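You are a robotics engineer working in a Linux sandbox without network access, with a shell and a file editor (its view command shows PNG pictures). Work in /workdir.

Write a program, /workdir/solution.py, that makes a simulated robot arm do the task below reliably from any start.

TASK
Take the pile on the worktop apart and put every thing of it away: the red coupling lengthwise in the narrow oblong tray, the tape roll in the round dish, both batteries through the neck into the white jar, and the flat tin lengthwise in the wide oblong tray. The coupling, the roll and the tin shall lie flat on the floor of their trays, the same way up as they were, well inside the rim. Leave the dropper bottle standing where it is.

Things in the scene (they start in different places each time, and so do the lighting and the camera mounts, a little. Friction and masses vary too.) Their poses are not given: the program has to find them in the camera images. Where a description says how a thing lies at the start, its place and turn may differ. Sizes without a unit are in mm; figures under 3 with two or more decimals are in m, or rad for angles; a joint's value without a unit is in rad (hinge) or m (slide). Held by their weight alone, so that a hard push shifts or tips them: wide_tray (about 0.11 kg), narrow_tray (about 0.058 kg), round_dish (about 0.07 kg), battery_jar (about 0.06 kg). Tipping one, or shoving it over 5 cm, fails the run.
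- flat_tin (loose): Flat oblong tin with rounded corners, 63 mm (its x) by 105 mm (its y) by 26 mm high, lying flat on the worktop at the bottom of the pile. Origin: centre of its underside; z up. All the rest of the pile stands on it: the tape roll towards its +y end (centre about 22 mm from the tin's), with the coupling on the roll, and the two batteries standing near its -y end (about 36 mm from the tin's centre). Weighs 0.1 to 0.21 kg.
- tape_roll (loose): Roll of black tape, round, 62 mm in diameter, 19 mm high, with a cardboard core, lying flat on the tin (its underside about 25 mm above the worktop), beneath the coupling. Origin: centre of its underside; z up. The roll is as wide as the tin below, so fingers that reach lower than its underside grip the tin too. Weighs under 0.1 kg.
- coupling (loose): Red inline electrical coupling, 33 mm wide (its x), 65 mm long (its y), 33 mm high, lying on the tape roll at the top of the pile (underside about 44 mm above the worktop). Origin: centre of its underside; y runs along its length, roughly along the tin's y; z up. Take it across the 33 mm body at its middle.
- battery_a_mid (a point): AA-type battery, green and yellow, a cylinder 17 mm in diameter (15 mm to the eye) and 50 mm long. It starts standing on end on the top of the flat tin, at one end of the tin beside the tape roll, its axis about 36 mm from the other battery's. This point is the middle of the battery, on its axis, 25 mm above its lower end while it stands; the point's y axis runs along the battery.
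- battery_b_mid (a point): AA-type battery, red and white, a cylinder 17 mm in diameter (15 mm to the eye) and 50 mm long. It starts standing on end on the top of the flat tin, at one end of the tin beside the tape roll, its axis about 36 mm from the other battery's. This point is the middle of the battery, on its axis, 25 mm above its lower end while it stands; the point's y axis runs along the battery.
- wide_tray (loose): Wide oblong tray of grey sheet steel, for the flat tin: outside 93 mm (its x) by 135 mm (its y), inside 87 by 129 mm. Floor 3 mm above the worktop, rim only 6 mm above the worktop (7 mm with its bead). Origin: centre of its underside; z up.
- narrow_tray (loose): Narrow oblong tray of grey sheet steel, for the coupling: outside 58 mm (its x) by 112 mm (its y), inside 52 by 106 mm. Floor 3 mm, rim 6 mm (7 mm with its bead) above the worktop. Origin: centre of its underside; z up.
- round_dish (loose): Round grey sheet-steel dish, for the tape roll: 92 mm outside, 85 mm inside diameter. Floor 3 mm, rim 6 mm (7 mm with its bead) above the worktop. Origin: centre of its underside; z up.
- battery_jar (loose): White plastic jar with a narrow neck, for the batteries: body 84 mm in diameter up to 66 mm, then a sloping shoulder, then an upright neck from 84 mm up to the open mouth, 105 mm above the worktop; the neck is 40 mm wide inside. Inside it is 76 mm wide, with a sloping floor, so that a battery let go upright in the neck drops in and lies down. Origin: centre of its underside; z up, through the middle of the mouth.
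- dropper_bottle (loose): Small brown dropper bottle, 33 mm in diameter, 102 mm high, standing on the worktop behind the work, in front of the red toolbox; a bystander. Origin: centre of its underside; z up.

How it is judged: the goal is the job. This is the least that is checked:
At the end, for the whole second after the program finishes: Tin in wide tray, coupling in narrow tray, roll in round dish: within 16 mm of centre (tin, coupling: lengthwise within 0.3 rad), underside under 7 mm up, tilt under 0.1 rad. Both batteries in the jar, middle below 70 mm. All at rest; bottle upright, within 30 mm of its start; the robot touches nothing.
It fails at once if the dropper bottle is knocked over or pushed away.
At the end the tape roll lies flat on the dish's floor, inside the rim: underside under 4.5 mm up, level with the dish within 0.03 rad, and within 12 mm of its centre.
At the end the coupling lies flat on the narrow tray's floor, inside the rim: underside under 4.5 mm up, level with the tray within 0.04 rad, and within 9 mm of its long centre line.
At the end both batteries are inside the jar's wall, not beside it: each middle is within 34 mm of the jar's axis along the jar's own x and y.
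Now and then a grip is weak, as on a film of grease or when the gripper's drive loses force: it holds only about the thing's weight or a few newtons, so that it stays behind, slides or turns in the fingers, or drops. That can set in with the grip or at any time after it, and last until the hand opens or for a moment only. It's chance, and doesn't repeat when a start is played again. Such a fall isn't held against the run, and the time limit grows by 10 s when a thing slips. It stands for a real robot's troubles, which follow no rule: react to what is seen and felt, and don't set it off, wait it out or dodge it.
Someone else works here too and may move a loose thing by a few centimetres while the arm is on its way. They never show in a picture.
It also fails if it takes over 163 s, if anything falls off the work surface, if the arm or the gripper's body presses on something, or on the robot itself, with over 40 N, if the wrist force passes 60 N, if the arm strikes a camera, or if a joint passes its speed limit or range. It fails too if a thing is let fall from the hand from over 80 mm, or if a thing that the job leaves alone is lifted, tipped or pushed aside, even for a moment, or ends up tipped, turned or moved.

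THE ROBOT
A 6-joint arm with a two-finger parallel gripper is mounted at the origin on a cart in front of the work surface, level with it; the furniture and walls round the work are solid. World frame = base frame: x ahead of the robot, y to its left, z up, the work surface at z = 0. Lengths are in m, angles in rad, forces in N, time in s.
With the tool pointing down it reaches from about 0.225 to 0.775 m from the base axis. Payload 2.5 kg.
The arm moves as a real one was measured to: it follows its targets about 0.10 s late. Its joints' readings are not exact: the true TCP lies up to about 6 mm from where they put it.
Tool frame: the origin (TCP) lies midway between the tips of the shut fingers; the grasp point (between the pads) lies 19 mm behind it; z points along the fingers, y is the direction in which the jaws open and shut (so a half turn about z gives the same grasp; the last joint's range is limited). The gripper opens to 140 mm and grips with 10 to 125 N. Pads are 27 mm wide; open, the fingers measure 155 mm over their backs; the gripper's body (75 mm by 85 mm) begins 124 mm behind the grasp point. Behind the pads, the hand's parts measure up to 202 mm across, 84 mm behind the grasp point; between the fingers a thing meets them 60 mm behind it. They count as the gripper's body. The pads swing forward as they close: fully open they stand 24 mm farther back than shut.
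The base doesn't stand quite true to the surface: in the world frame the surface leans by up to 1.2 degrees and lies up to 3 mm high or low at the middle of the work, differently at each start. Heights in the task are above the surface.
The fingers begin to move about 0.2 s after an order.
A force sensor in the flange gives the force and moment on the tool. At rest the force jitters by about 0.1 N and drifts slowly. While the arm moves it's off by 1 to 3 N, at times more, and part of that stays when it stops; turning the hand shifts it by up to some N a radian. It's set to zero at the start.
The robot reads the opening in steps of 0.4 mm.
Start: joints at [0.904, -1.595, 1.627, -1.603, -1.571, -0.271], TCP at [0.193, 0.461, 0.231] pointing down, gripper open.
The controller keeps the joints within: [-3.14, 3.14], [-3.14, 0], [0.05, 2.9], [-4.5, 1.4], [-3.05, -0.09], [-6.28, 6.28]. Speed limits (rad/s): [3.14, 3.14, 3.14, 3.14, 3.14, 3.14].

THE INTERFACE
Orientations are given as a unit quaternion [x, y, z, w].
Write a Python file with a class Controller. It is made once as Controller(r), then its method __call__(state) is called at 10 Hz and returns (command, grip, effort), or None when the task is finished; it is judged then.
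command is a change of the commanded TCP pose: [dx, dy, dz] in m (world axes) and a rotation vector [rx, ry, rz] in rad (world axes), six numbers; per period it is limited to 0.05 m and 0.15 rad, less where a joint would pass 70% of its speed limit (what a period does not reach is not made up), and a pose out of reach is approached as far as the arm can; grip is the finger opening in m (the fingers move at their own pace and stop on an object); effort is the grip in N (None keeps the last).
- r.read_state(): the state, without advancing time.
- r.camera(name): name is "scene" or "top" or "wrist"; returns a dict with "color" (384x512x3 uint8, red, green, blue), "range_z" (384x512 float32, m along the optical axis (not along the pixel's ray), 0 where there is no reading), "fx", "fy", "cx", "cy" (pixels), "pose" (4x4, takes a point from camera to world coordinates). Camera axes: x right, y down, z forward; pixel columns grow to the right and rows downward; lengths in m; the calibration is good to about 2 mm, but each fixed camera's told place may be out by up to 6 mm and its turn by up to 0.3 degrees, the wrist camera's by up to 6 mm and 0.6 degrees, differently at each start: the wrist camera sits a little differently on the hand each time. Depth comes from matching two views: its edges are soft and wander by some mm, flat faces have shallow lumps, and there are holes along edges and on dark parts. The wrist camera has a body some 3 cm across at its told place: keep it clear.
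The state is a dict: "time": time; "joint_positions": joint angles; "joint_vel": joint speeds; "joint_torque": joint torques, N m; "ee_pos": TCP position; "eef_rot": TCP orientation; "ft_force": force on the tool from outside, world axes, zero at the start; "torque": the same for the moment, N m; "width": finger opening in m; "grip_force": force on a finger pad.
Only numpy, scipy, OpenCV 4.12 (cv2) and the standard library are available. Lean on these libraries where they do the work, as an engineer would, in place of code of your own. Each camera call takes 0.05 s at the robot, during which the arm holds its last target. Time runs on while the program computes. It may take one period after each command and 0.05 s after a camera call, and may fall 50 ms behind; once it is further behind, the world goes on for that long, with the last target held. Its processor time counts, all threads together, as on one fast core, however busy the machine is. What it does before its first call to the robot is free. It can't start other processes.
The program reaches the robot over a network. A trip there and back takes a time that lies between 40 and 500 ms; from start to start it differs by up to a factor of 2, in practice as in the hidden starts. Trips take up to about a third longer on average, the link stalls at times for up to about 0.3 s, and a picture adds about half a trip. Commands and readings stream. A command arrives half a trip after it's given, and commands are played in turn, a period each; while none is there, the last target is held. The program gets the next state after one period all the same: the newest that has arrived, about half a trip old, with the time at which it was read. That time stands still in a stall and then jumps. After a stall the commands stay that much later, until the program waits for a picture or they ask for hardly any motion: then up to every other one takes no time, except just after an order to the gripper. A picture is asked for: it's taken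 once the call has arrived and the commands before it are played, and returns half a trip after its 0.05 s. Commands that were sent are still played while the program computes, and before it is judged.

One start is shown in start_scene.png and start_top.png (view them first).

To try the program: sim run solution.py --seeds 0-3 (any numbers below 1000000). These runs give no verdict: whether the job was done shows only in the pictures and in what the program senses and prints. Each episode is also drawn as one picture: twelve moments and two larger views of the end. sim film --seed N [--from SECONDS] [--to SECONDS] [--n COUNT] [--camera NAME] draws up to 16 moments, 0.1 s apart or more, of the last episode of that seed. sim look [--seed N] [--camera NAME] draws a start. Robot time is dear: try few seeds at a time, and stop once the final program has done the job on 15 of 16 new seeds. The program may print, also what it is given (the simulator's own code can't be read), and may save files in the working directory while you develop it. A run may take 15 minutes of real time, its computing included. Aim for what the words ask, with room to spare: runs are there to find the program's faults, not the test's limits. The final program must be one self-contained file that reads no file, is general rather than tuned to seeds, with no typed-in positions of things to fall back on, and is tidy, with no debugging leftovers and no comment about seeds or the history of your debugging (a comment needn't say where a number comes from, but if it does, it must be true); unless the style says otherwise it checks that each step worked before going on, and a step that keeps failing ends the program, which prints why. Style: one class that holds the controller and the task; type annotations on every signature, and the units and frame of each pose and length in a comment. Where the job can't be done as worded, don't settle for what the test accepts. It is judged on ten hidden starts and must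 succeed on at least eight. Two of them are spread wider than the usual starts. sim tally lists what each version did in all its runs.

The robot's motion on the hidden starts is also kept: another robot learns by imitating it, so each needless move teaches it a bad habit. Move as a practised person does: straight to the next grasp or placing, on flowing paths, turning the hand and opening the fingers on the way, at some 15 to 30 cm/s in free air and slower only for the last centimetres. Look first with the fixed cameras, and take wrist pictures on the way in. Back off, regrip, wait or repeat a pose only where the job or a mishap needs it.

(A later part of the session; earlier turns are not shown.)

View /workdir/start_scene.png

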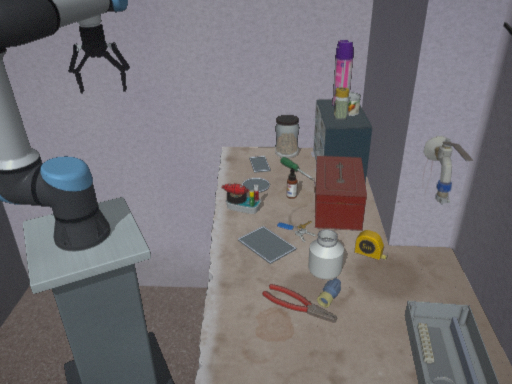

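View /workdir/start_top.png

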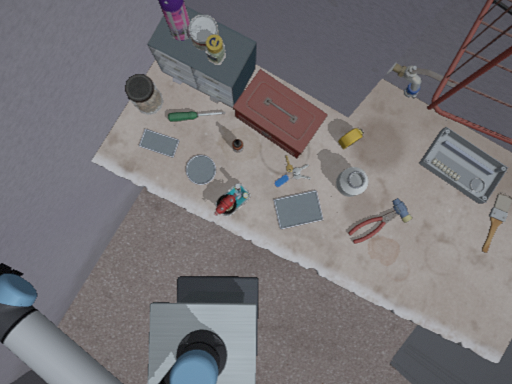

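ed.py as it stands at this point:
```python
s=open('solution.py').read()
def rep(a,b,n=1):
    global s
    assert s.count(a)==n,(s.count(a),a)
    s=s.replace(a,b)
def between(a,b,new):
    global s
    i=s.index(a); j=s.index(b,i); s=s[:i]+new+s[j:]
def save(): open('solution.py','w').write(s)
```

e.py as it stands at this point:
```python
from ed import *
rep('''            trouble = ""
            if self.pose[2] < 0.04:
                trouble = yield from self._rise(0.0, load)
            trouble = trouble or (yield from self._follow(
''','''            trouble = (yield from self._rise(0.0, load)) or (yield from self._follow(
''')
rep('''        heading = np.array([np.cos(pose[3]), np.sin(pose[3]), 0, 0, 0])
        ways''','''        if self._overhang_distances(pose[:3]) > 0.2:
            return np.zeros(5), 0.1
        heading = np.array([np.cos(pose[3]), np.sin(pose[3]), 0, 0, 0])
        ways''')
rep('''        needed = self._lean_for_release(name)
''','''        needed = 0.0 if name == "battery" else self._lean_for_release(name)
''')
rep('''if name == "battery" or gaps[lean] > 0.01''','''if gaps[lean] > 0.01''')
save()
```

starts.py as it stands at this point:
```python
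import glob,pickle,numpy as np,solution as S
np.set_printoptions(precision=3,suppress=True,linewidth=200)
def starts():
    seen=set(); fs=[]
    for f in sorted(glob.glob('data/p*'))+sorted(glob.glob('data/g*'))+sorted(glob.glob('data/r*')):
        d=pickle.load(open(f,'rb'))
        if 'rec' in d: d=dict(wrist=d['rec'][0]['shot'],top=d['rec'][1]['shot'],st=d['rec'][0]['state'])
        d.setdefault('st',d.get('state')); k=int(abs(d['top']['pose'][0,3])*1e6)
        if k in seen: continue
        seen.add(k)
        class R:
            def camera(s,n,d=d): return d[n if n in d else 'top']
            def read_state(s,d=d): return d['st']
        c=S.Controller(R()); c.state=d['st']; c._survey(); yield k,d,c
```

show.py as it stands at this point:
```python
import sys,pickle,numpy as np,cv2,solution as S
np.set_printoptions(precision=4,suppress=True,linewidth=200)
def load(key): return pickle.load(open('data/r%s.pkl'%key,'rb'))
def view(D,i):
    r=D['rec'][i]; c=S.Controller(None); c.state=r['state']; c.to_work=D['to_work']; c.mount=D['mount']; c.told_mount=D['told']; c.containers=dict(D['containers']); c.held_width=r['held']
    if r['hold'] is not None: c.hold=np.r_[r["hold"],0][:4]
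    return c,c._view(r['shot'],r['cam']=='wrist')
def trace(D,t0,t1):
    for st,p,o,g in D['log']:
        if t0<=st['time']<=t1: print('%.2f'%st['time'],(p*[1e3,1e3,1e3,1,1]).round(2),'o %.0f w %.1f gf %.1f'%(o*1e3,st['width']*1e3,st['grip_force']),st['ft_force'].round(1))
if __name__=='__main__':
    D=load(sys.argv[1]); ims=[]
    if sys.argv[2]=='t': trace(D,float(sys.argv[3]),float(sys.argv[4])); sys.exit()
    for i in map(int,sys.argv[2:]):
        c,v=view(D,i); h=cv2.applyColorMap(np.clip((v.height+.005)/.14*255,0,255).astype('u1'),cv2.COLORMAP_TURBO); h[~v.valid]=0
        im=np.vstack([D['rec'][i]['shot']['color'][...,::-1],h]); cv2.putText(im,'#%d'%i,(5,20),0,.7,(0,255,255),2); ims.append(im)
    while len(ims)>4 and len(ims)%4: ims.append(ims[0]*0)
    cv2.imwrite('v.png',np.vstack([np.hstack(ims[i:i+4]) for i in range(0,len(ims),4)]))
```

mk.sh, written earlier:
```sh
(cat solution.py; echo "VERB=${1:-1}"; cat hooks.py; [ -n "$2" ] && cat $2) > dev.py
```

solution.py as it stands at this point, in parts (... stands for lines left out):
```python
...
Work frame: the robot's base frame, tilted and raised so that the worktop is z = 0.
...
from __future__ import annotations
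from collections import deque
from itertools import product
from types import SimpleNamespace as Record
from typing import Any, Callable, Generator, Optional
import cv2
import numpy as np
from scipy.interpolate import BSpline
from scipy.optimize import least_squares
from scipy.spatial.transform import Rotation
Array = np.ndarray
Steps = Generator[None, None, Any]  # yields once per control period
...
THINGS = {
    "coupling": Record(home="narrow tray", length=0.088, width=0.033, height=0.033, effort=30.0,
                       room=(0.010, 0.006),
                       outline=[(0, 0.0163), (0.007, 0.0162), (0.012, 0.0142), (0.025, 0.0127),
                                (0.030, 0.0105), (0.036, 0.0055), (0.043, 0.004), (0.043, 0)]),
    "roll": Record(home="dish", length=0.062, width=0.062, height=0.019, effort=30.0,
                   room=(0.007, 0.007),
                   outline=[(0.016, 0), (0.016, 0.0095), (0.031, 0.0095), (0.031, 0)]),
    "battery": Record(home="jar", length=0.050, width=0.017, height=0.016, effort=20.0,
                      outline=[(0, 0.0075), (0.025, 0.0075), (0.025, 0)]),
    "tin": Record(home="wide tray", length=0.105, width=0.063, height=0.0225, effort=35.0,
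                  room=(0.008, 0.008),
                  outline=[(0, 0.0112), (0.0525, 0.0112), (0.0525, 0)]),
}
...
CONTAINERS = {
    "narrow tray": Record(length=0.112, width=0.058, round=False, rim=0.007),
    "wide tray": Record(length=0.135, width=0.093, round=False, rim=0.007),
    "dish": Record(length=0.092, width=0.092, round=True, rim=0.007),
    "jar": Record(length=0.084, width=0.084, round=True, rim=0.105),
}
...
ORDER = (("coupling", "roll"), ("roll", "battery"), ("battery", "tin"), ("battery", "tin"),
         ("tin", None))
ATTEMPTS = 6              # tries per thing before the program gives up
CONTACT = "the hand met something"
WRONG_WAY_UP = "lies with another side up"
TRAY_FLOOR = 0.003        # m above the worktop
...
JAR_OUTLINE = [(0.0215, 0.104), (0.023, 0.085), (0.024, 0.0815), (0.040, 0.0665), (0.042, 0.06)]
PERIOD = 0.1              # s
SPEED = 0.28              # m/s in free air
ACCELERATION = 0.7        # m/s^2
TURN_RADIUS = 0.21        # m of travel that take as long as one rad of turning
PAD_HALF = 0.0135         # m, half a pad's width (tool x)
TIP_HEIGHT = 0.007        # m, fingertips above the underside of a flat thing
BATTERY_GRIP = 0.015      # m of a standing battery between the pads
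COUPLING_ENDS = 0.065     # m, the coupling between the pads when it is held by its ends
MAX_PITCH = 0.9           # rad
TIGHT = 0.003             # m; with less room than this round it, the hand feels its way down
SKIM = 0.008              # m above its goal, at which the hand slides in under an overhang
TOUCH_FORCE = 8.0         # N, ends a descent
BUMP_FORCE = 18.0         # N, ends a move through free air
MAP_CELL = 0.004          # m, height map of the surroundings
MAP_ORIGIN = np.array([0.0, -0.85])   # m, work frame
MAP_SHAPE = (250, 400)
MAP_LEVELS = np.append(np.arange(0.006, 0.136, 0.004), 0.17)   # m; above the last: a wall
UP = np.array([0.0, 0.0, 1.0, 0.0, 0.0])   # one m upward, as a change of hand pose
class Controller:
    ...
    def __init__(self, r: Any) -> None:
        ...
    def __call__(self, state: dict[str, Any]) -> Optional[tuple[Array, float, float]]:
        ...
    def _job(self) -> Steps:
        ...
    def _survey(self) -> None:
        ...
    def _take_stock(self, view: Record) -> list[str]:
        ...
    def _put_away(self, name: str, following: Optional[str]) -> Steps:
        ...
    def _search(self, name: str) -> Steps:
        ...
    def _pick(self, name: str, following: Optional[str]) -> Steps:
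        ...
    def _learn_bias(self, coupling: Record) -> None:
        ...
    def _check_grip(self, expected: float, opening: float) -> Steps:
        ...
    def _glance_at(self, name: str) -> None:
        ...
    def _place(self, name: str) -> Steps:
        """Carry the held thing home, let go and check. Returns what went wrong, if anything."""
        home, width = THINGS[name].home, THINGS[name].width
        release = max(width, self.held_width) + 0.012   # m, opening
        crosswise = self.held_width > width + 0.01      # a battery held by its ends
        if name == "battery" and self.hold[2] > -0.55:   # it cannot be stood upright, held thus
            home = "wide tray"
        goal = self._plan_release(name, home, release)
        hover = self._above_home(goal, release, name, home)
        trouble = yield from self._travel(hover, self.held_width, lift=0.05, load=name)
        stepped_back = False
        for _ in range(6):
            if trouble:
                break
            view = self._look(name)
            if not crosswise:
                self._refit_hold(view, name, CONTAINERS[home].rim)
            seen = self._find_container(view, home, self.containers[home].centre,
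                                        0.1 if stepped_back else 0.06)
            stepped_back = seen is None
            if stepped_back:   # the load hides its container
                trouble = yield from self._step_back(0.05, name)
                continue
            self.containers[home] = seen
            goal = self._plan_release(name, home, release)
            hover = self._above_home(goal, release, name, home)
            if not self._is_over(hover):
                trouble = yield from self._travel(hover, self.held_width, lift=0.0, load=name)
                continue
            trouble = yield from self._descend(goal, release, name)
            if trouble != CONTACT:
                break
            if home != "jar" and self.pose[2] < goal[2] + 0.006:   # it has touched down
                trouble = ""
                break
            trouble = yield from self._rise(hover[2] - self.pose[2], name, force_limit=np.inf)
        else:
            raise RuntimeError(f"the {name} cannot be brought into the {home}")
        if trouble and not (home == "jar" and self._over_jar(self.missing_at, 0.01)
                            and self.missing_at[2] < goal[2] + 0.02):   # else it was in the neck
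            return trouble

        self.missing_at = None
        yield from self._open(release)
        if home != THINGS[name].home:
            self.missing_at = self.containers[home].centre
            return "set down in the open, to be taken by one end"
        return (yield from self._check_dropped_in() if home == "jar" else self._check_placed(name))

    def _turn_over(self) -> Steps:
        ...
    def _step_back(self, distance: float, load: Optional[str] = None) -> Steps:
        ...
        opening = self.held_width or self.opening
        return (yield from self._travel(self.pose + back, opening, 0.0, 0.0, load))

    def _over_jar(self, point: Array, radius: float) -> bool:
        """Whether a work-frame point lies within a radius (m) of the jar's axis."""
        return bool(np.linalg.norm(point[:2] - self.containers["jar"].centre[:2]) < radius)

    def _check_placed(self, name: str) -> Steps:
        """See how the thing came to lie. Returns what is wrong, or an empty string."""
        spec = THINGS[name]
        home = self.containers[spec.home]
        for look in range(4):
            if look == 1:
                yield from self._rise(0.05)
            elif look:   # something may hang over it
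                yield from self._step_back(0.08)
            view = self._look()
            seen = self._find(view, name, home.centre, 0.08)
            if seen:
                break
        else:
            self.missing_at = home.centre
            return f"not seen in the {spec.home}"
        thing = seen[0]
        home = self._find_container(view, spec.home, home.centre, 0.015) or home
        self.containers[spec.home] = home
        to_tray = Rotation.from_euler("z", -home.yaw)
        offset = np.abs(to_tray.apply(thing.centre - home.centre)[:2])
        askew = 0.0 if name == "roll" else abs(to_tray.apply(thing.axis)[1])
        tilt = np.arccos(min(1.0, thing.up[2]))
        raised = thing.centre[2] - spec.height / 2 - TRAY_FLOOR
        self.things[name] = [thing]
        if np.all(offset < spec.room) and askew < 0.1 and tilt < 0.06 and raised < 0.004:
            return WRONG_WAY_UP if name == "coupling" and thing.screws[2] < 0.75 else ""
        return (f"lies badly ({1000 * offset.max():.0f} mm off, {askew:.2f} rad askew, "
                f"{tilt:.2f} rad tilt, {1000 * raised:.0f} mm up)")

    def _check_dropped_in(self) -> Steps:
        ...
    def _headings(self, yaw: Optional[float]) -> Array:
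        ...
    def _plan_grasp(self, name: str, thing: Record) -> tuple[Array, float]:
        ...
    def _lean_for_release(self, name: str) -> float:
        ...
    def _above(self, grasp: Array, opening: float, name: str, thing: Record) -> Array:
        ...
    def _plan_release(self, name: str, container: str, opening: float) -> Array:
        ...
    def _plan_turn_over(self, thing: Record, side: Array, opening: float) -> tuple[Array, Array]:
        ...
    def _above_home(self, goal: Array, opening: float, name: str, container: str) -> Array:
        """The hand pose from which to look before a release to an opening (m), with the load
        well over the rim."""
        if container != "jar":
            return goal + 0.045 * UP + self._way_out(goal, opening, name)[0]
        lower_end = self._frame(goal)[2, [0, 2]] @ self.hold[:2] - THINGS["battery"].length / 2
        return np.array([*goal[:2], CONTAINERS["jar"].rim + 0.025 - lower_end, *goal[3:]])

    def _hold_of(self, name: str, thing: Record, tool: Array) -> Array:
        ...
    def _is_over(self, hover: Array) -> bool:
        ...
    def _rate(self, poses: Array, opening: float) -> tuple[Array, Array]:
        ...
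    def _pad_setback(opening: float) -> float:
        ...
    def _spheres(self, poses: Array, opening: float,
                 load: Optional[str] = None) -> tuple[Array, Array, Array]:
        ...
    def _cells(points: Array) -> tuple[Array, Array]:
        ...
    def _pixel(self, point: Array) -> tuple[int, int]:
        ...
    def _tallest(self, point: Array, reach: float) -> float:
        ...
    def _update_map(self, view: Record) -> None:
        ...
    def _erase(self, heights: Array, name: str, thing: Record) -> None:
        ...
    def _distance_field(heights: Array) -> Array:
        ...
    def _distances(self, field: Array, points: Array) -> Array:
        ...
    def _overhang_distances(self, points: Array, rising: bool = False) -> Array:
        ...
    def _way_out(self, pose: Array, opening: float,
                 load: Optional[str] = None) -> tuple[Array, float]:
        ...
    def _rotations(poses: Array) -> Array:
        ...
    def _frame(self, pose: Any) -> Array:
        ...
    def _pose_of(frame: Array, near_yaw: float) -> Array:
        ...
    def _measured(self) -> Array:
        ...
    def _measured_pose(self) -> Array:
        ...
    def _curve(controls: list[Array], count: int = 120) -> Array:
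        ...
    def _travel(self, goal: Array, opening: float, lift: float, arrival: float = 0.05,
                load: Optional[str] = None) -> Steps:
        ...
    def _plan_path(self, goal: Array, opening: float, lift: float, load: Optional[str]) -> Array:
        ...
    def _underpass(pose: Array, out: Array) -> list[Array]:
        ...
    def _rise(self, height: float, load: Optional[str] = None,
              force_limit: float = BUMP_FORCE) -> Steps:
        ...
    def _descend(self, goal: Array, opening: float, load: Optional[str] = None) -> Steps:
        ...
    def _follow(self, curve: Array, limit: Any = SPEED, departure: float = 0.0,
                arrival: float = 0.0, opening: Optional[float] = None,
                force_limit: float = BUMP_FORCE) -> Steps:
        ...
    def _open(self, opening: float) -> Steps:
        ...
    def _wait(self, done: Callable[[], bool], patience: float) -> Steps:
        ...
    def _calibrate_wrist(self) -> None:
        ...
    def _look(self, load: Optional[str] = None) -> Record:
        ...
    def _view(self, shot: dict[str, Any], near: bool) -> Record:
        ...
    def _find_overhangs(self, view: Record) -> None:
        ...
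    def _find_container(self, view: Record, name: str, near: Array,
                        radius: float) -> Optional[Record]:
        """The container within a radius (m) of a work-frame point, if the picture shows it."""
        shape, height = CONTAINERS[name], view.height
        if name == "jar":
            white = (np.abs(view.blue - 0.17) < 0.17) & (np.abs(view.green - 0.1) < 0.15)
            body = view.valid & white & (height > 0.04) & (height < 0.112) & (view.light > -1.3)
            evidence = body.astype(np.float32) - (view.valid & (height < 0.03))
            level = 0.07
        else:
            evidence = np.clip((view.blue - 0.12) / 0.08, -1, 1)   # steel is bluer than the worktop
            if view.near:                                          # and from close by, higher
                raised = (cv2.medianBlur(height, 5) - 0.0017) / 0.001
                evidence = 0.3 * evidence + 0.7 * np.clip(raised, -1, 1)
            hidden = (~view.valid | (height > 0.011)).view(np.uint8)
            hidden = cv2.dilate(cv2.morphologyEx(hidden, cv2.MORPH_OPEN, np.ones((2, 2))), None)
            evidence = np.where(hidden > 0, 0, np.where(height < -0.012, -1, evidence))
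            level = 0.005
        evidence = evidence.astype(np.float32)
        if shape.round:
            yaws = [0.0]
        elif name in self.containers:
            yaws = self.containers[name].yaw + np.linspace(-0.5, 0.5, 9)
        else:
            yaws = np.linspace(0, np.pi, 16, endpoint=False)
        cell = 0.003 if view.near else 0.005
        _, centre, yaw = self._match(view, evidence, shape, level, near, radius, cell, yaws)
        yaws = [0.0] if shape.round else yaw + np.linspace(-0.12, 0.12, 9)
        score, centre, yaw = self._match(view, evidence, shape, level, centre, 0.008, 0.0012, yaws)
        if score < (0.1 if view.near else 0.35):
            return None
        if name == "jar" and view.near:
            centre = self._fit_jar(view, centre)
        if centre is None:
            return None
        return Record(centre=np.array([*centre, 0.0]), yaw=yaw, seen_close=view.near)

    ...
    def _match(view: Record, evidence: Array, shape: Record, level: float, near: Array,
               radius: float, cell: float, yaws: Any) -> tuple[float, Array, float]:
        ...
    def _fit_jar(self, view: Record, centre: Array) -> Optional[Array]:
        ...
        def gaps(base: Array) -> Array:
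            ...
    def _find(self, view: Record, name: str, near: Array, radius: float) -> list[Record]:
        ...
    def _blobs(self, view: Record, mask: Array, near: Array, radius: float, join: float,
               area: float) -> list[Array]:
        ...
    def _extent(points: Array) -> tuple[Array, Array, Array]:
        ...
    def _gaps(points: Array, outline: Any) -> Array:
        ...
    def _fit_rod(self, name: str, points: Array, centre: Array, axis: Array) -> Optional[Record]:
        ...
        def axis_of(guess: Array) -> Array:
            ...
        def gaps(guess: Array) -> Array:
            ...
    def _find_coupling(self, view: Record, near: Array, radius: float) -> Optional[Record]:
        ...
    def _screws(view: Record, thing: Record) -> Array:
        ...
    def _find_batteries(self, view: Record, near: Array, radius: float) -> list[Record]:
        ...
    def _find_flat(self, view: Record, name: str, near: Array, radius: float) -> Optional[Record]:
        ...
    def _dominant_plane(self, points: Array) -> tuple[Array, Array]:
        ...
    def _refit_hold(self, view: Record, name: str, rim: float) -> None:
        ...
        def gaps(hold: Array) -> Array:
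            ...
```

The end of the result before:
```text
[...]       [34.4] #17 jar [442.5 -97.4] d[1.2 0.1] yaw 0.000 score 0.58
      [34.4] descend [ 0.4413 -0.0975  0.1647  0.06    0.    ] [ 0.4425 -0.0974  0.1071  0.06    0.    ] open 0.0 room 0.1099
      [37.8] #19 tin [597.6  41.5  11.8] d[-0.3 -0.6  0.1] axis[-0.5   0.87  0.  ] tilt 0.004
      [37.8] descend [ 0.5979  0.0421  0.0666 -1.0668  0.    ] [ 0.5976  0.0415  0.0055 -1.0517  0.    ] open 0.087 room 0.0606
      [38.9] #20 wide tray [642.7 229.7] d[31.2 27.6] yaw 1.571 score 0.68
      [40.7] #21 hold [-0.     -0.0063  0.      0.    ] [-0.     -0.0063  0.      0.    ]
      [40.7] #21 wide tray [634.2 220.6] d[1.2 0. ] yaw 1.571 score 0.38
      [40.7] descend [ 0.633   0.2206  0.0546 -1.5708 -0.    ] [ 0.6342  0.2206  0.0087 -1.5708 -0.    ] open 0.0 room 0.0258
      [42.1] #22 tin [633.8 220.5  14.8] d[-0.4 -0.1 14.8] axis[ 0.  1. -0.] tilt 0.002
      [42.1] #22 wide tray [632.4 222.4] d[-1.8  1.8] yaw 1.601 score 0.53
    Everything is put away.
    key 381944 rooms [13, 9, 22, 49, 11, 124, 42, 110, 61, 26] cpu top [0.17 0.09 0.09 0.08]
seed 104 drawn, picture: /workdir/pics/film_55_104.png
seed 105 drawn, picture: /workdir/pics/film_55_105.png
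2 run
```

```bash
cd /workdir && cat > e.py <<'E'
from ed import *
between('''    def _check_placed(''','''        home = self._find_container(view, spec.home, home.centre, 0.015) or home''','''    def _check_placed(self, name: str) -> Steps:
        """See how the thing came to lie; if in doubt, again from higher up and further back.
        Returns what is wrong, or an empty string."""
        home = THINGS[name].home
        for look in range(4):
            if look:
                yield from self._rise(0.05) if look == 1 else self._step_back(0.08)
            view = self._look()
            seen = self._find(view, name, self.containers[home].centre, 0.08)
            if seen:
                trouble = self._judge(view, name, seen[0])
                if look or not trouble:
                    return trouble
        self.missing_at = self.containers[home].centre
        return f"not seen in the {home}"

    def _judge(self, view: Record, name: str, thing: Record) -> str:
        """What is wrong with the way a thing lies in its tray, or an empty string."""
        spec = THINGS[name]
        home = self.containers[spec.home]
''')
save()
E
python3 e.py; cat > off17.py <<'E'
from starts import *
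for k,d,c in starts():
    if k==381944: break
c.heights[60:160,30:130]=0
for name in ('coupling','roll','tin'):
    spec=S.THINGS[name]; print(name,'lean/hand gap/load gap/shift')
    for y in np.arange(-.61,-.49,.02):
        row=[]
        for x in np.arange(.37,.51,.025):
            h=c.containers[spec.home]; h.centre=np.array([x,y,0]); h.yaw=1.6
            lean=c._lean_for_release(name); c.held_width=spec.width; c.hold=np.array([0,-.006,-lean,0]); c.pose=np.array([.55,0,.05,1.6,lean])
            o=spec.width+.012; g=c._plan_release(name,spec.home,o); c.pose=c._above_home(g,o,name,spec.home)
            got={}
            def F(curve,*a,**k):
                got['c']=curve; return ''; yield
            c._follow=F
            try: list(c._descend(g,o,name))
            except RuntimeError: row.append('   NO ROOM    '); continue
            ce,r,_=c._spheres(got['c'],o,name); gp=(c._overhang_distances(ce)-r).min(0)
            row.append('%.2f %3d %3d %3d%s'%(lean,gp[15:].min()*1e3,gp[:15].min()*1e3,np.linalg.norm((c.pose-g)[:2])*1e3,'b' if (c.pose-g)[:2]@[np.cos(g[3]),np.sin(g[3])]<=0 else 'f'))
        print('%.2f'%y,' | '.join(row))
E
python3 off17.py
```

```text
coupling lean/hand gap/load gap/shift
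-0.61 0.35   9  16  19b | 0.35   5  14  55b | 0.35  13  14  55b | 0.55  10  13  45b | 0.35  18  16  29b | 0.00  10  18  14b
-0.59 0.75  -2  16  65b | 0.75   0  12  75b | 0.55   6  13  75b | 0.75   0  12  65b | 0.55   6  13  50b | 0.35  13  18  34b
-0.57 0.55   7  16  45b | 0.75   0  12  60b | 0.75  -4  12  75b | 0.75  -3  12  89b | 0.75  -4  12  94b | 0.75  -4  16  70b
-0.55 0.35  18  15  24b | 0.55  11  13  39b | 0.75   4  12  54b | 0.75   6  12  70b | 0.75   4  12  75b | 0.75   2  16  50b
-0.53 0.00  14  15   4f | 0.35  22  18  24b | 0.35   9  14  35b | 0.35   9  14  49b | 0.35  10  14  54b | 0.35   6  17  29b
-0.51 0.00  32  27   0b | 0.00  19  18   4f | 0.35  26  19  19b | 0.00  15  15  35b | 0.00  16  15  35b | 0.35  17  15   4b
roll lean/hand gap/load gap/shift
-0.61 0.00  20  19  20b | 0.00  18  15  35b | 0.35  26  18  45b | 0.35   6  16  40b | 0.35  12  16  24b | 0.00  15  15   4b
-0.59 0.00  23  15  20b | 0.00  13  16  45b | 0.35   9  19  65b | 0.75   1  17 100b | 0.00  11  19  39b | 0.00  24  18  20b
-0.57 0.00  22  16  25b | 0.35  13  16  49b | 0.35   9  15  79b | 0.35  11  17  80b | 0.35   9  16  49b | 0.00  19  15  30b
-0.55 0.00  23  16  20b | 0.35  11  17  44b | 0.35   7  16  40b | 0.55  11  19  60b | 0.00  13  15  49b | 0.00  13  16  35b
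-0.53 0.00  20  15   0b | 0.35  18  16  20b | 0.35  13  17  29b | 0.00  16  15  39b | 0.00  10  19  40b | 0.00  15  16  20b
-0.51 0.00  24  29   0b | 0.00  12  20   4f | 0.00  22  16  10f | 0.00  25  15  19f | 0.00  23  16  19f | 0.00  32  17  10f
tin lean/hand gap/load gap/shift
-0.61 0.55   8  17  60b | 0.35  14  15  65b | 0.00  14  17  65b | 0.55  12  15  60b | 0.35  12  15  45b | 0.35  24  15  29b
-0.59 0.75  -5  16  84b | 0.75   8  15  84b | 0.35  10  17  84b | 0.75  -4  18 124b | 0.75   7  15  65b | 0.35   7  15  50b
-0.57 0.75   7  16  65b | 0.75  -3  16  79b | 0.75   5  17 104b | 0.75   9  18 105b | 0.75  -1  18 105b | 0.75  -7  15 100b
-0.55 0.35  12  15  45b | 0.75   9  15  60b | 0.75   0  16  75b | 0.35  13  18  84b | 0.55   7  18  84b | 0.75   1  15  79b
-0.53 0.35  28  15  24b | 0.35  16  15  39b | 0.55  12  15  54b | 0.00  16  18  65b | 0.35  18  18  65b | 0.55  12  15  60b
-0.51 0.00  24  15   4f | 0.00  11  15  19f | 0.00  10  15  35b | 0.00  26  18  44b | 0.00  23  18  44b | 0.00  10  16  39b
```

```bash
cd /workdir && cat > d6.py <<'E'
_H=Controller
class Controller(_H):
    def _lean_for_release(s,name): return {'roll':.55}.get(name,.75)
E
sh mk.sh 1 d6.py; sim run dev.py --seeds 7 2>&1 | cut -c1-200 | grep -v "jar\|battery"
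```

```text
seed 7: ran (52.01 s, 1.6 s of it while the program computed)
  peaks (forces smoothed over 0.04 s; joint_speed as a share of its limit): {'wrist_N': 54.57, 'joint_speed': 0.49}
  printed:
      [0.0] #2 wide tray [585. 180.] d[ 85. 180.] yaw 1.344 score 0.87
      [0.0] #2 dish [ 458.8 -522.4] d[ -41.2 -522.4] yaw 0.000 score 0.87
      [0.0] #2 narrow tray [ 420.  -146.2] d[ -80.  -146.2] yaw 1.827 score 0.83
      [0.0] #2 coupling [ 496.6 -369.1   57.9] d[  -3.4 -369.1   57.9] axis[-0.83 -0.55  0.  ] tilt 0.000
      [4.9] #3 coupling [ 493.1 -366.    60.2] d[-3.5  3.1  2.3] axis[-0.84 -0.54 -0.01] tilt 0.008[-0.1526  0.226   0.9621]
      [4.9] descend [ 0.5023 -0.3653  0.1044  0.5849  0.75  ] [ 0.4988 -0.3623  0.0575  0.5688  0.75  ] open 0.057 room 0.0127
      [6.2] #4 narrow tray [ 420.3 -146.9] d[ 3.8 -3.8] yaw 1.827 score 0.81
      [6.2] #4 roll [ 487.  -372.3   34. ] d[ -9.6  -3.2 -23.9] axis[ 1. -0.  0.] tilt 0.002
      [8.9] #5 hold [-0.0032 -0.0067 -0.75    0.    ] [-0.0032 -0.0067 -0.75    0.    ]
      [8.9] #5 narrow tray [ 423.7 -141.3] d[7.2 1.8] yaw 1.767 score 0.25
      [8.9] descend [ 0.4147 -0.1365  0.062   1.8271  0.75  ] [ 0.4223 -0.1346  0.0178  1.7671  0.75  ] open 0.0 room 0.0131
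      [10.5] #6 coupling [ 423.7 -141.1   19.3] d[-0.   0.2 19.3] axis[-0.22  0.98  0.01] tilt 0.007[-0.2677 -0.0667  0.9612]
      [10.5] #6 narrow tray [ 419.5 -141.3] d[-4.2  0. ] yaw 1.862 score 0.45
      [13.0] #7 roll [ 487.  -371.    34.2] d[0.1 1.3 0.1] axis[ 1.  0. -0.] tilt 0.004
      [13.0] descend [ 0.4893 -0.3703  0.1013  0.7199  0.55  ] [ 0.4893 -0.369   0.0339  0.7199  0.55  ] open 0.086 room 0.0116
      [14.4] #8 dish NONE score 0.21
      [17.2] #9 hold [-0.0025 -0.0018 -0.55    0.    ] [-0.0025 -0.0018 -0.55    0.    ]
      [17.2] #9 dish [ 457.1 -520.5] d[ 1.8 -1.2] yaw 0.000 score 0.45
      [17.2] descend [ 0.4375 -0.499   0.06   -0.8508  0.55  ] [ 0.4591 -0.5228  0.0137 -0.8508  0.55  ] open 0.0 room 0.0186
      [20.0] #10 roll [ 457.8 -520.6   11.7] d[ 0.7 -0.1 11.7] axis[ 1.   -0.    0.01] tilt 0.009
      [20.0] #10 dish [ 455.9 -520.5] d[-1.2  0. ] yaw 0.000 score 0.62
      [22.0] descend [ 0.4488 -0.414   0.0995 -0.8508  0.    ] [ 0.4469 -0.4137  0.0606 -0.8508  0.    ] open 0.041 room 0.0164
      [23.1] #12 tin [ 466.1 -379.1   11.7] d[-30.5 -10.  -46.2] axis[ 0.84  0.53 -0.  ] tilt 0.001
      [25.5] #13 hold [-0.      0.0101 -1.5708  0.    ] [-0.      0.0101 -1.5708  0.    ]
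      [25.5] descend [ 0.4953 -0.0057  0.1659 -0.8508  0.    ] [ 0.4958 -0.005   0.1071 -0.8508  0.    ] open 0.0 room 0.1101
      [29.1] descend [ 0.4268 -0.3834  0.0992 -0.8508  0.    ] [ 0.4277 -0.3834  0.0607 -0.8508  0.    ] open 0.041 room 0.0418
      [30.0] #15 tin [ 467.  -377.9   11.6] d[-29.6  -8.8 -46.3] axis[ 0.84  0.54 -0.  ] tilt 0.001
      [32.4] #16 hold [-0.      0.0101 -1.5708  0.    ] [-0.      0.0101 -1.5708  0.    ]
      [32.4] descend [ 0.4958 -0.005   0.166  -0.8508  0.    ] [ 0.4964 -0.0048  0.1071 -0.8508  0.    ] open 0.0 room 0.1083
      [36.8] #18 tin [ 469.4 -380.3   11.6] d[ 2.4 -2.4  0. ] axis[ 0.84  0.54 -0.  ] tilt 0.001
      [36.8] descend [ 0.4714 -0.375   0.0628  0.5713  0.75  ] [ 0.4738 -0.3774  0.0157  0.5757  0.75  ] open 0.087 room 0.0212
      [38.1] #19 wide tray [585.3 180.5] d[ 3.8 -2.6] yaw 1.344 score 0.83
      [42.5] #20 hold [-0.0066 -0.0006 -0.75    0.    ] [-0.0066 -0.0006 -0.75    0.    ]
      [42.5] #20 wide tray [602.5 227.5] d[21.  44.4] yaw 1.749 score 0.15
    43.7 s, tin: moved in the fingers, allowing for it
      [43.7] #21 hold [-0.0066 -0.0006 -0.75    0.    ] [-0.0043  0.0015 -0.7589 -0.0136]
      [43.7] #21 wide tray [580.9 262.9] d[-21.6  35.4] yaw 1.129 score 0.13
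      [44.9] #22 hold [-0.0043  0.0015 -0.7589 -0.0136] [-0.0043  0.0015 -0.7589 -0.0136]
      [44.9] #22 wide tray [595.3 231.1] d[ 14.4 -31.8] yaw 1.319 score 0.12
      [45.7] #23 hold [-0.0043  0.0015 -0.7589 -0.0136] [-0.0043  0.0015 -0.7589 -0.0136]
      [45.7] #23 wide tray [613.3 271.9] d[18.  40.8] yaw 1.789 score 0.12
      [46.9] #24 hold [-0.0043  0.0015 -0.7589 -0.0136] [-0.0043  0.0015 -0.7589 -0.0136]
      [46.9] #24 wide tray [603.7 294.1] d[-9.6 22.2] yaw 1.599 score 0.10
    47.5 s: the hand met something, rising to look
    48.7 s: the hand met something, rising to look
    49.9 s: the hand met something, rising to look
    Stopped: the hand keeps meeting something on its way
    key 370642 rooms [13, 13, 12, 19, 16, 110, 42, 108, 21] cpu top [0.16 0.12 0.12 0.09]
seed 7 drawn, picture: /workdir/pics/film_56_7.png
1 run
```

```bash
cd /workdir && python3 show.py 370642 5 6 20 21; python3 - <<'E'
from show import *
import glob
for key in [f[6:12] for f in sorted(glob.glob('data/r*.pkl'))]:
    D=load(key); o=[]
    for i,r in enumerate(D['rec']):
        if r['cam']!='wrist': continue
        for n,near,rad in r['calls']:
            if n in S.CONTAINERS and r['held']:
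                c,v=view(D,i); sc=[]
                def m(*a):
                    x=S.Controller._match(*a); sc.append(x[0]); return x
                c._match=m; c._find_container(v,n,near,rad); o.append('%s %.2f'%(n[:1],sc[-1]))
    print(key,*o)
E
```

View /workdir/v.png

```text
330107 n 0.47 d 0.50 j 0.55 j 0.59 w 0.42
344961 n 0.47
345858 n 0.77 n 0.50
349025 n 0.54 d 0.60 j 0.61 j 0.57 w 0.35
356065 n 0.43 d 0.43 j 0.55 j 0.57 w 0.25 w 0.39
357332 n 0.47 d 0.50 j 0.60 w 0.79 j 0.60
359231 n 0.47 d 0.52 j 0.56 j 0.58 w 0.39 w 0.39 w 0.38 w 0.38 w 0.38
360443 n 0.48 d 0.46 j 0.54 j 0.56 w 0.37
363465 n 0.44 d 0.53 j 0.57 j 0.60 w 0.41
366189 n 0.48 d 0.49 j 0.58 j 0.59 w 0.37
367226 n 0.52 d 0.59 j 0.60 j 0.59 w 0.48 w 0.41
370354 n 0.49 d 0.54 j 0.60 j 0.59 w 0.33
370642 n 0.25 d 0.45 j 0.57 j 0.57 w 0.15 w 0.14 w 0.11 w 0.12 w 0.11
373338 n 0.47 d 0.52
375016 n 0.48 d 0.48 j 0.57 j 0.58 w 0.37
381944 n 0.53 d 0.52 j 0.58 j 0.58 w 0.38
386397 n 0.51 d 0.61 j 0.62 j 0.60 w 0.42
390340 n 0.48 d 0.48 j 0.57 j 0.58 w 0.40
398432 n 0.47
400329 n 0.49 d 0.56 j 0.55 j 0.57 w 0.37
```

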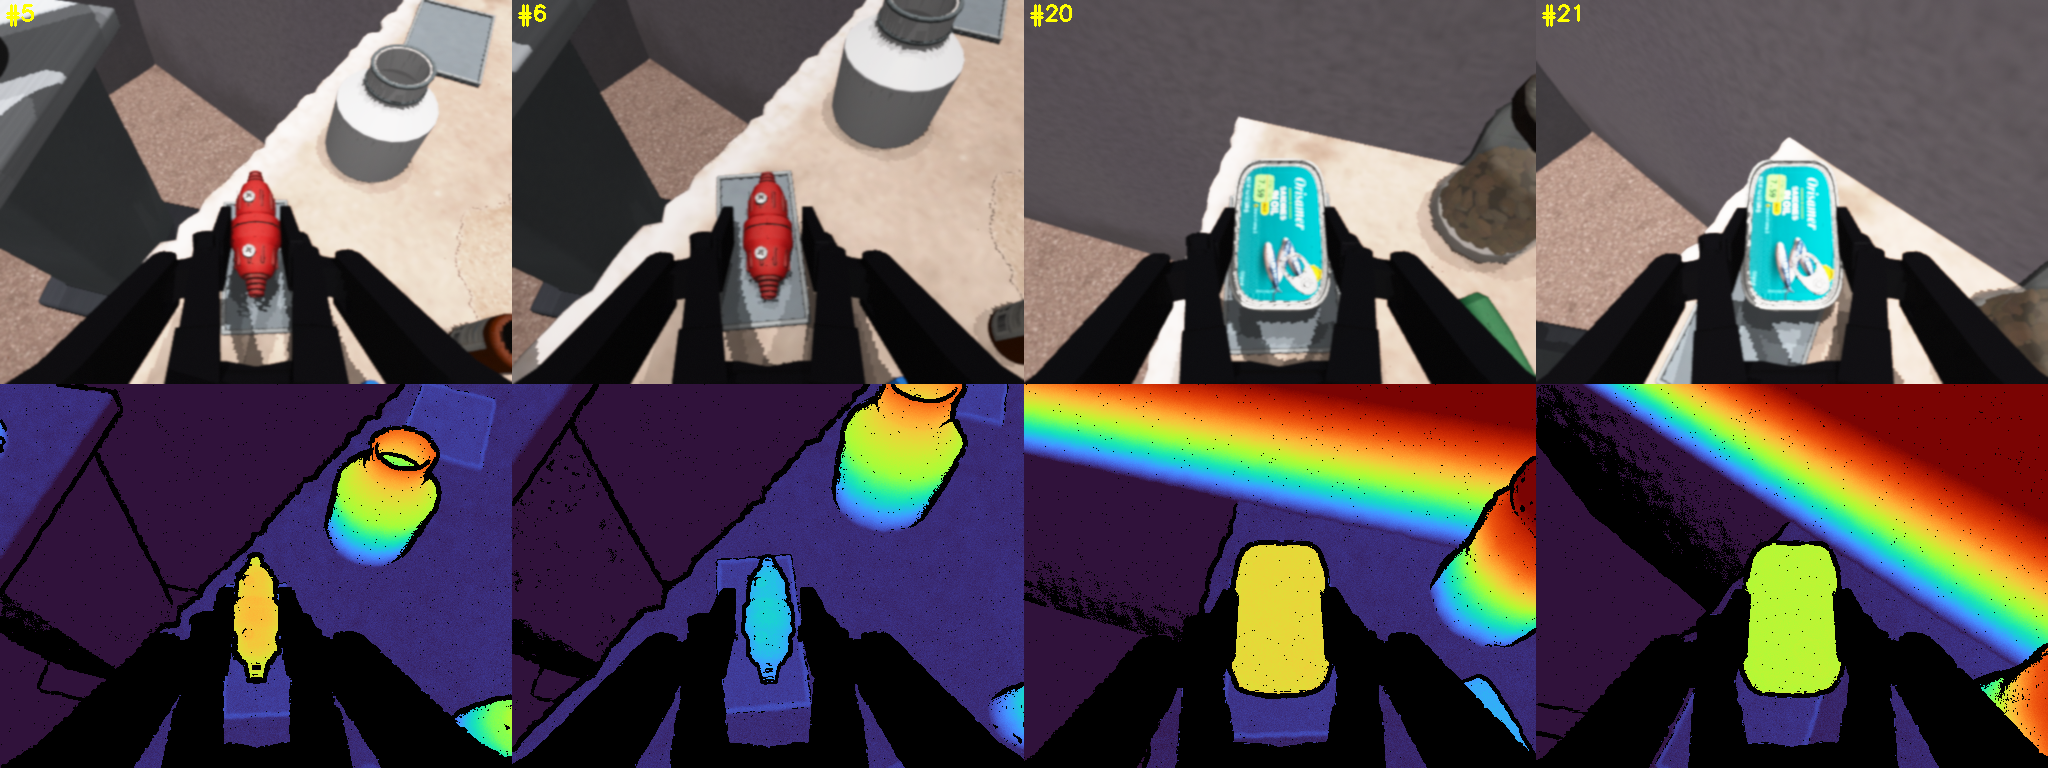

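```bash
cd /workdir && cat > e.py <<'E'
from ed import *
rep('(0.1 if view.near else 0.35)','(0.22 if view.near else 0.35)')
rep('''        if container != "jar":
            return goal + 0.045 * UP + self._way_out(goal, opening, name)[0]
''','''        if container != "jar":
            out = self._way_out(goal, opening, name)[0]
            fingers = np.append(self._frame(goal)[:3, 2], [0, 0])
            return goal + (0.045 * UP + out if out.any() else 0.045 * fingers / fingers[2])
''')
rep('''        stepped_back = False
''','''        reach, found = 0.06, False   # m round its last known place; whether the container showed
''')
between('''            seen = self._find_container(view, home, self.containers[home].centre,
''','''            goal = self._plan_release(name, home, release)
            hover = self._above_home(goal, release, name, home)
            if not''','''            seen = self._find_container(view, home, self.containers[home].centre, reach)
            if not (seen or found):   # the load hides it
                trouble, reach = (yield from self._step_back(0.05, name)), 0.1
                continue
            self.containers[home], found = seen or self.containers[home], True
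''')
save()
E
python3 e.py; awk 'length>100' solution.py; sh mk.sh 1 d6.py; sim run dev.py --seeds 7 2>&1 | cut -c1-200 | grep -v "jar\|battery\|hold"
```

```text
seed 7: ran (47.77 s, 1.05 s of it while the program computed)
  peaks (forces smoothed over 0.04 s; joint_speed as a share of its limit): {'wrist_N': 4.11, 'joint_speed': 0.48}
  printed:
      [0.0] #2 narrow tray [ 420.  -146.2] d[ -80.  -146.2] yaw 1.827 score 0.83
      [0.0] #2 wide tray [585. 180.] d[ 85. 180.] yaw 1.344 score 0.87
      [0.0] #2 dish [ 458.8 -522.4] d[ -41.2 -522.4] yaw 0.000 score 0.87
      [0.0] #2 coupling [ 496.6 -369.1   57.9] d[  -3.4 -369.1   57.9] axis[-0.83 -0.55  0.  ] tilt 0.000
      [4.9] #3 coupling [ 493.1 -366.    60.2] d[-3.5  3.1  2.3] axis[-0.84 -0.54 -0.01] tilt 0.008[-0.1526  0.226   0.9621]
      [4.9] descend [ 0.5023 -0.3653  0.1044  0.5849  0.75  ] [ 0.4988 -0.3623  0.0575  0.5688  0.75  ] open 0.057 room 0.0127
      [6.2] #4 narrow tray [ 420.3 -146.9] d[ 3.8 -3.8] yaw 1.827 score 0.81
      [6.2] #4 roll [ 487.  -372.3   34. ] d[ -9.6  -3.2 -23.9] axis[ 1. -0.  0.] tilt 0.002
    8.8 s, coupling: moved in the fingers, allowing for it
      [8.8] #5 narrow tray [ 417.7 -141.3] d[1.2 1.8] yaw 1.827 score 0.37
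      [8.8] descend [ 0.4254 -0.177   0.0621  1.8271  0.75  ] [ 0.4158 -0.1343  0.0217  1.8271  0.8143] open 0.0 room 0.0185
      [10.7] #6 coupling [ 417.9 -141.7   19.4] d[ 0.2 -0.4 19.4] axis[-0.26  0.97  0.  ] tilt 0.004[-0.2851 -0.0813  0.955 ]
      [10.7] #6 narrow tray [ 418.9 -141.3] d[1.2 0. ] yaw 1.857 score 0.46
      [13.3] #7 roll [ 486.7 -370.6   34.2] d[-0.3  1.7  0.2] axis[ 1.  0. -0.] tilt 0.004
      [13.3] descend [ 0.4896 -0.3708  0.1017  0.5181  0.55  ] [ 0.4894 -0.369   0.0339  0.5181  0.55  ] open 0.086 room 0.0201
      [14.7] #8 dish [ 459.1 -521.7] d[ 3.8 -2.4] yaw 0.000 score 0.41
      [17.3] #9 dish [ 457.1 -520.5] d[ 1.8 -1.2] yaw 0.000 score 0.50
      [17.3] descend [ 0.4328 -0.4966  0.0597 -0.7908  0.55  ] [ 0.4592 -0.5227  0.0137 -0.7908  0.55  ] open 0.0 room 0.0167
      [19.9] #10 roll [ 457.1 -520.2   11.6] d[ 0.1  0.3 11.6] axis[ 1.   -0.    0.01] tilt 0.009
      [19.9] #10 dish [ 455.9 -520.5] d[-1.2  0. ] yaw 0.000 score 0.62
      [21.8] descend [ 0.4485 -0.4134  0.0998 -0.7908  0.    ] [ 0.4473 -0.4135  0.0605 -0.7908  0.    ] open 0.041 room 0.0148
      [22.9] #12 tin [ 466.5 -378.8   11.6] d[-30.1  -9.7 -46.3] axis[ 0.86  0.52 -0.  ] tilt 0.004
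      [25.3] descend [ 0.4953 -0.0057  0.1659 -0.7908  0.    ] [ 0.4959 -0.0051  0.1071 -0.7908  0.    ] open 0.0 room 0.1088
      [28.9] descend [ 0.4266 -0.3832  0.0989 -0.7908  0.    ] [ 0.4278 -0.3829  0.0606 -0.7908  0.    ] open 0.041 room 0.0417
      [29.8] #15 tin [ 467.  -377.9   11.5] d[-29.6  -8.8 -46.4] axis[ 0.84  0.55 -0.  ] tilt 0.002
      [32.2] descend [ 0.4959 -0.0051  0.1661 -0.7908  0.    ] [ 0.4968 -0.0049  0.1071 -0.7908  0.    ] open 0.0 room 0.1088
      [36.5] #18 tin [ 469.5 -380.4   11.6] d[ 2.5 -2.5  0.1] axis[ 0.85  0.53 -0.  ] tilt 0.002
      [36.5] descend [ 0.4714 -0.375   0.0628  0.5779  0.75  ] [ 0.474  -0.3776  0.0157  0.5585  0.75  ] open 0.087 room 0.0472
      [37.8] #19 wide tray [585.3 179.3] d[ 3.8 -3.8] yaw 1.344 score 0.82
      [42.0] #20 wide tray NONE score 0.22
      [42.9] #21 wide tray [583.9 184.3] d[2.4 1.2] yaw 1.374 score 0.38
    43.8 s, tin: moved in the fingers, allowing for it
      [43.8] #22 wide tray [581.5 185.5] d[-2.4  1.2] yaw 1.344 score 0.25
      [43.8] descend [0.5767 0.1484 0.0641 1.3744 0.75  ] [0.5819 0.1873 0.0194 1.3444 0.7576] open 0.0 room 0.0188
      [45.6] #23 tin [581.5 183.4  14.2] d[ 0.1 -2.1 14.2] axis[0.22 0.97 0.  ] tilt 0.005
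      [45.6] #23 wide tray [582.7 183.7] d[ 1.2 -1.8] yaw 1.344 score 0.41
    Everything is put away.
    key 370642 rooms [13, 18, 20, 17, 15, 109, 42, 109, 47, 19] cpu top [0.17 0.08 0.08 0.07]
seed 7 drawn, picture: /workdir/pics/film_57_7.png
1 run
```

```bash
cd /workdir && cat > e.py <<'E'
from ed import *
rep('''            out = self._way_out(goal, opening, name)[0]
            fingers = np.append(self._frame(goal)[:3, 2], [0, 0])
            return goal + (0.045 * UP + out if out.any() else 0.045 * fingers / fingers[2])
''','''            fingers = np.append(self._frame(goal)[:3, 2], [0, 0])
            return goal + 0.045 * fingers / fingers[2] + self._way_out(goal, opening, name)[0]
''')
save()
E
python3 e.py; sim run solution.py --seeds 108-111
```

```text
seed 108: ran (43.12 s, 0.52 s of it while the program computed)
  peaks (forces smoothed over 0.04 s; joint_speed as a share of its limit): {'wrist_N': 6.28, 'joint_speed': 0.38}; upsets: ['wide_tray was moved 27 mm at 8.2 s']
  printed:
    Everything is put away.
seed 109: ran (35.42 s, 0.57 s of it while the program computed)
  peaks (forces smoothed over 0.04 s; joint_speed as a share of its limit): {'wrist_N': 6.03, 'joint_speed': 0.29}
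  printed:
    Everything is put away.
seed 110: ran (36.85 s, 0.64 s of it while the program computed)
  peaks (forces smoothed over 0.04 s; joint_speed as a share of its limit): {'wrist_N': 7.38, 'joint_speed': 0.37}
  printed:
    Everything is put away.
seed 111: ran (44.63 s, 0.98 s of it while the program computed)
  peaks (forces smoothed over 0.04 s; joint_speed as a share of its limit): {'wrist_N': 7.3, 'joint_speed': 0.41}
  printed:
    7.6 s, coupling: it does not keep still
    Everything is put away.
seed 108 drawn, picture: /workdir/pics/film_61_108.png
seed 109 drawn, picture: /workdir/pics/film_61_109.png
seed 110 drawn, picture: /workdir/pics/film_61_110.png
seed 111 drawn, picture: /workdir/pics/film_61_111.png
4 run
```

```bash
cd /workdir && sh mk.sh 1; sim run dev.py --seeds 111 2>&1 | cut -c1-200 | grep -v "jar\|hold"
```

View /workdir/pics/film_61_111.png

```text
seed 111: ran (41.21 s, 1.19 s of it while the program computed)
  peaks (forces smoothed over 0.04 s; joint_speed as a share of its limit): {'wrist_N': 7.02, 'joint_speed': 0.41}
  printed:
      [0.0] #2 narrow tray [503.8  27.6] d[ 3.8 27.6] yaw 1.933 score 0.81
      [0.0] #2 dish [ 425.  -487.6] d[ -75.  -487.6] yaw 0.000 score 0.90
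      [0.0] #2 wide tray [586.2  67.6] d[86.2 67.6] yaw 1.707 score 0.86
      [0.0] #2 coupling [ 337.3 -366.8   58.5] d[-162.7 -366.8   58.5] axis[-1.   -0.09  0.  ] tilt 0.000
      [4.1] #3 coupling [ 342.6 -356.3   59.8] d[ 5.3 10.5  1.3] axis[-0.99 -0.1   0.01] tilt 0.013[ 0.0371 -0.2379  0.9706]
      [5.1] #4 coupling [ 341.3 -356.3   59.8] d[-1.2 -0.   0. ] axis[-0.99 -0.1   0.01] tilt 0.005[ 0.0296 -0.2366  0.9712]
      [5.9] #5 coupling [ 342.4 -356.5   59.9] d[ 1.1 -0.2  0.1] axis[-1.   -0.09  0.02] tilt 0.021[ 0.0405 -0.2281  0.9728]
      [5.9] descend [ 0.3413 -0.3563  0.0996  0.1033  0.    ] [ 0.3424 -0.3565  0.0498  0.086   0.    ] open 0.057 room 0.0033
      [7.2] #6 narrow tray [504.1  28.1] d[ -5. -10.] yaw 1.933 score 0.81
      [7.2] #6 roll [ 345.1 -353.1   34. ] d[  7.8  13.8 -24.5] axis[ 1. -0.  0.] tilt 0.001
      [10.2] #7 narrow tray [500.1  33.9] d[-9.  -4.2] yaw 1.993 score 0.42
      [10.2] descend [ 0.5091  0.0381  0.0546 -1.2081 -0.    ] [ 0.5001  0.0339  0.0101 -1.1481 -0.    ] open 0.0 room 0.0135
      [11.5] #8 coupling [499.4  33.4  19.2] d[-0.7 -0.5 19.2] axis[-0.39  0.92  0.02] tilt 0.023[-0.2179 -0.1158  0.9691]
      [11.5] #8 narrow tray [498.3  33.9] d[-1.8  0. ] yaw 1.993 score 0.51
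      [14.1] #9 roll [ 345.2 -353.5   34. ] d[ 0.1 -0.4  0. ] axis[ 1. -0.  0.] tilt 0.003
      [14.1] descend [ 0.3451 -0.3531  0.0994 -0.1009  0.    ] [ 0.3452 -0.3535  0.0282 -0.1009  0.    ] open 0.086 room 0.0110
      [15.4] #10 dish [ 425.3 -488.3] d[ -5.  -11.2] yaw 0.000 score 0.82
      [15.4] #10 battery [ 404.4 -366.    50.6] d[67.2  0.9 -7.9] axis[0. 0. 1.] tilt 0.000 [ 401.3 -332.    50.2] d[64.  34.8 -8.3] axis[0. 0. 1.] tilt 0.000
    17.3 s, roll: moved in the fingers, allowing for it
      [17.3] #11 dish [ 427.3 -480.1] d[-3. -3.] yaw 0.000 score 0.50
      [17.3] descend [ 0.4303 -0.4771  0.0527 -0.3627 -0.    ] [ 0.4299 -0.481   0.0113 -0.3627 -0.0131] open 0.0 room 0.0132
      [18.8] #12 roll [ 428.7 -481.1   11.6] d[ 1.4 -1.1 11.6] axis[ 1.   -0.    0.01] tilt 0.005
      [18.8] #12 dish [ 425.5 -480.1] d[-1.8  0. ] yaw 0.000 score 0.65
      [20.9] #13 battery [ 403.5 -369.7   50.2] d[-0.9 -3.7 -0.3] axis[0. 0. 1.] tilt 0.000 [ 399.8 -335.2   50.2] d[-4.7 30.7 -0.3] axis[0. 0. 1.] tilt 0.000
      [20.9] descend [ 0.4044 -0.366   0.0984 -1.1481  0.    ] [ 0.4035 -0.3697  0.0603 -1.1481  0.    ] open 0.041 room 0.0143
      [21.9] #14 tin [ 364.7 -354.7   11.5] d[ 27.4  12.1 -47. ] axis[0.99 0.11 0.  ] tilt 0.002
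      [23.9] descend [ 0.4441 -0.1257  0.1646 -1.1481  0.    ] [ 0.4372 -0.1273  0.1071 -1.1481  0.    ] open 0.0 room 0.1182
      [27.0] #17 battery [ 400.7 -335.1   50.3] d[1.  0.2 0.1] axis[0. 0. 1.] tilt 0.000
      [27.0] descend [ 0.3998 -0.3352  0.0998 -1.1481  0.    ] [ 0.4007 -0.3351  0.0604 -1.1481  0.    ] open 0.041 room 0.0415
      [27.8] #17 tin [ 365.7 -354.5   11.5] d[ 28.4  12.3 -47. ] axis[0.99 0.11 0.  ] tilt 0.003
      [29.7] descend [ 0.4372 -0.1273  0.1646 -1.1481  0.    ] [ 0.4381 -0.1274  0.1071 -1.1481  0.    ] open 0.0 room 0.1166
      [33.3] #20 tin [ 366.  -352.4   11.5] d[0.3 2.2 0. ] axis[0.99 0.11 0.  ] tilt 0.001
      [33.3] descend [ 0.3657 -0.3545  0.0651  0.1102  0.    ] [ 0.366  -0.3524  0.0055  0.1076  0.    ] open 0.087 room 0.0465
      [34.4] #21 wide tray [586.5  68.1] d[ -5. -10.] yaw 1.707 score 0.86
      [37.8] #22 wide tray [581.3  73.9] d[-10.2  -4.2] yaw 1.737 score 0.35
      [37.8] descend [ 0.5915  0.0781  0.0534 -1.4344  0.    ] [ 0.5813  0.0739  0.0089 -1.4044  0.    ] open 0.0 room 0.0210
      [39.1] #23 tin [581.1  73.9  14.6] d[-0.2  0.  14.6] axis[-0.13  0.99 -0.  ] tilt 0.001
      [39.1] #23 wide tray [581.3  75.7] d[0.  1.8] yaw 1.737 score 0.50
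    Everything is put away.
    key 391386 rooms [3, 14, 11, 13, 14, 118, 42, 117, 46, 21] cpu top [0.14 0.1  0.09 0.08]
seed 111 drawn, picture: /workdir/pics/film_62_111.png
1 run
```

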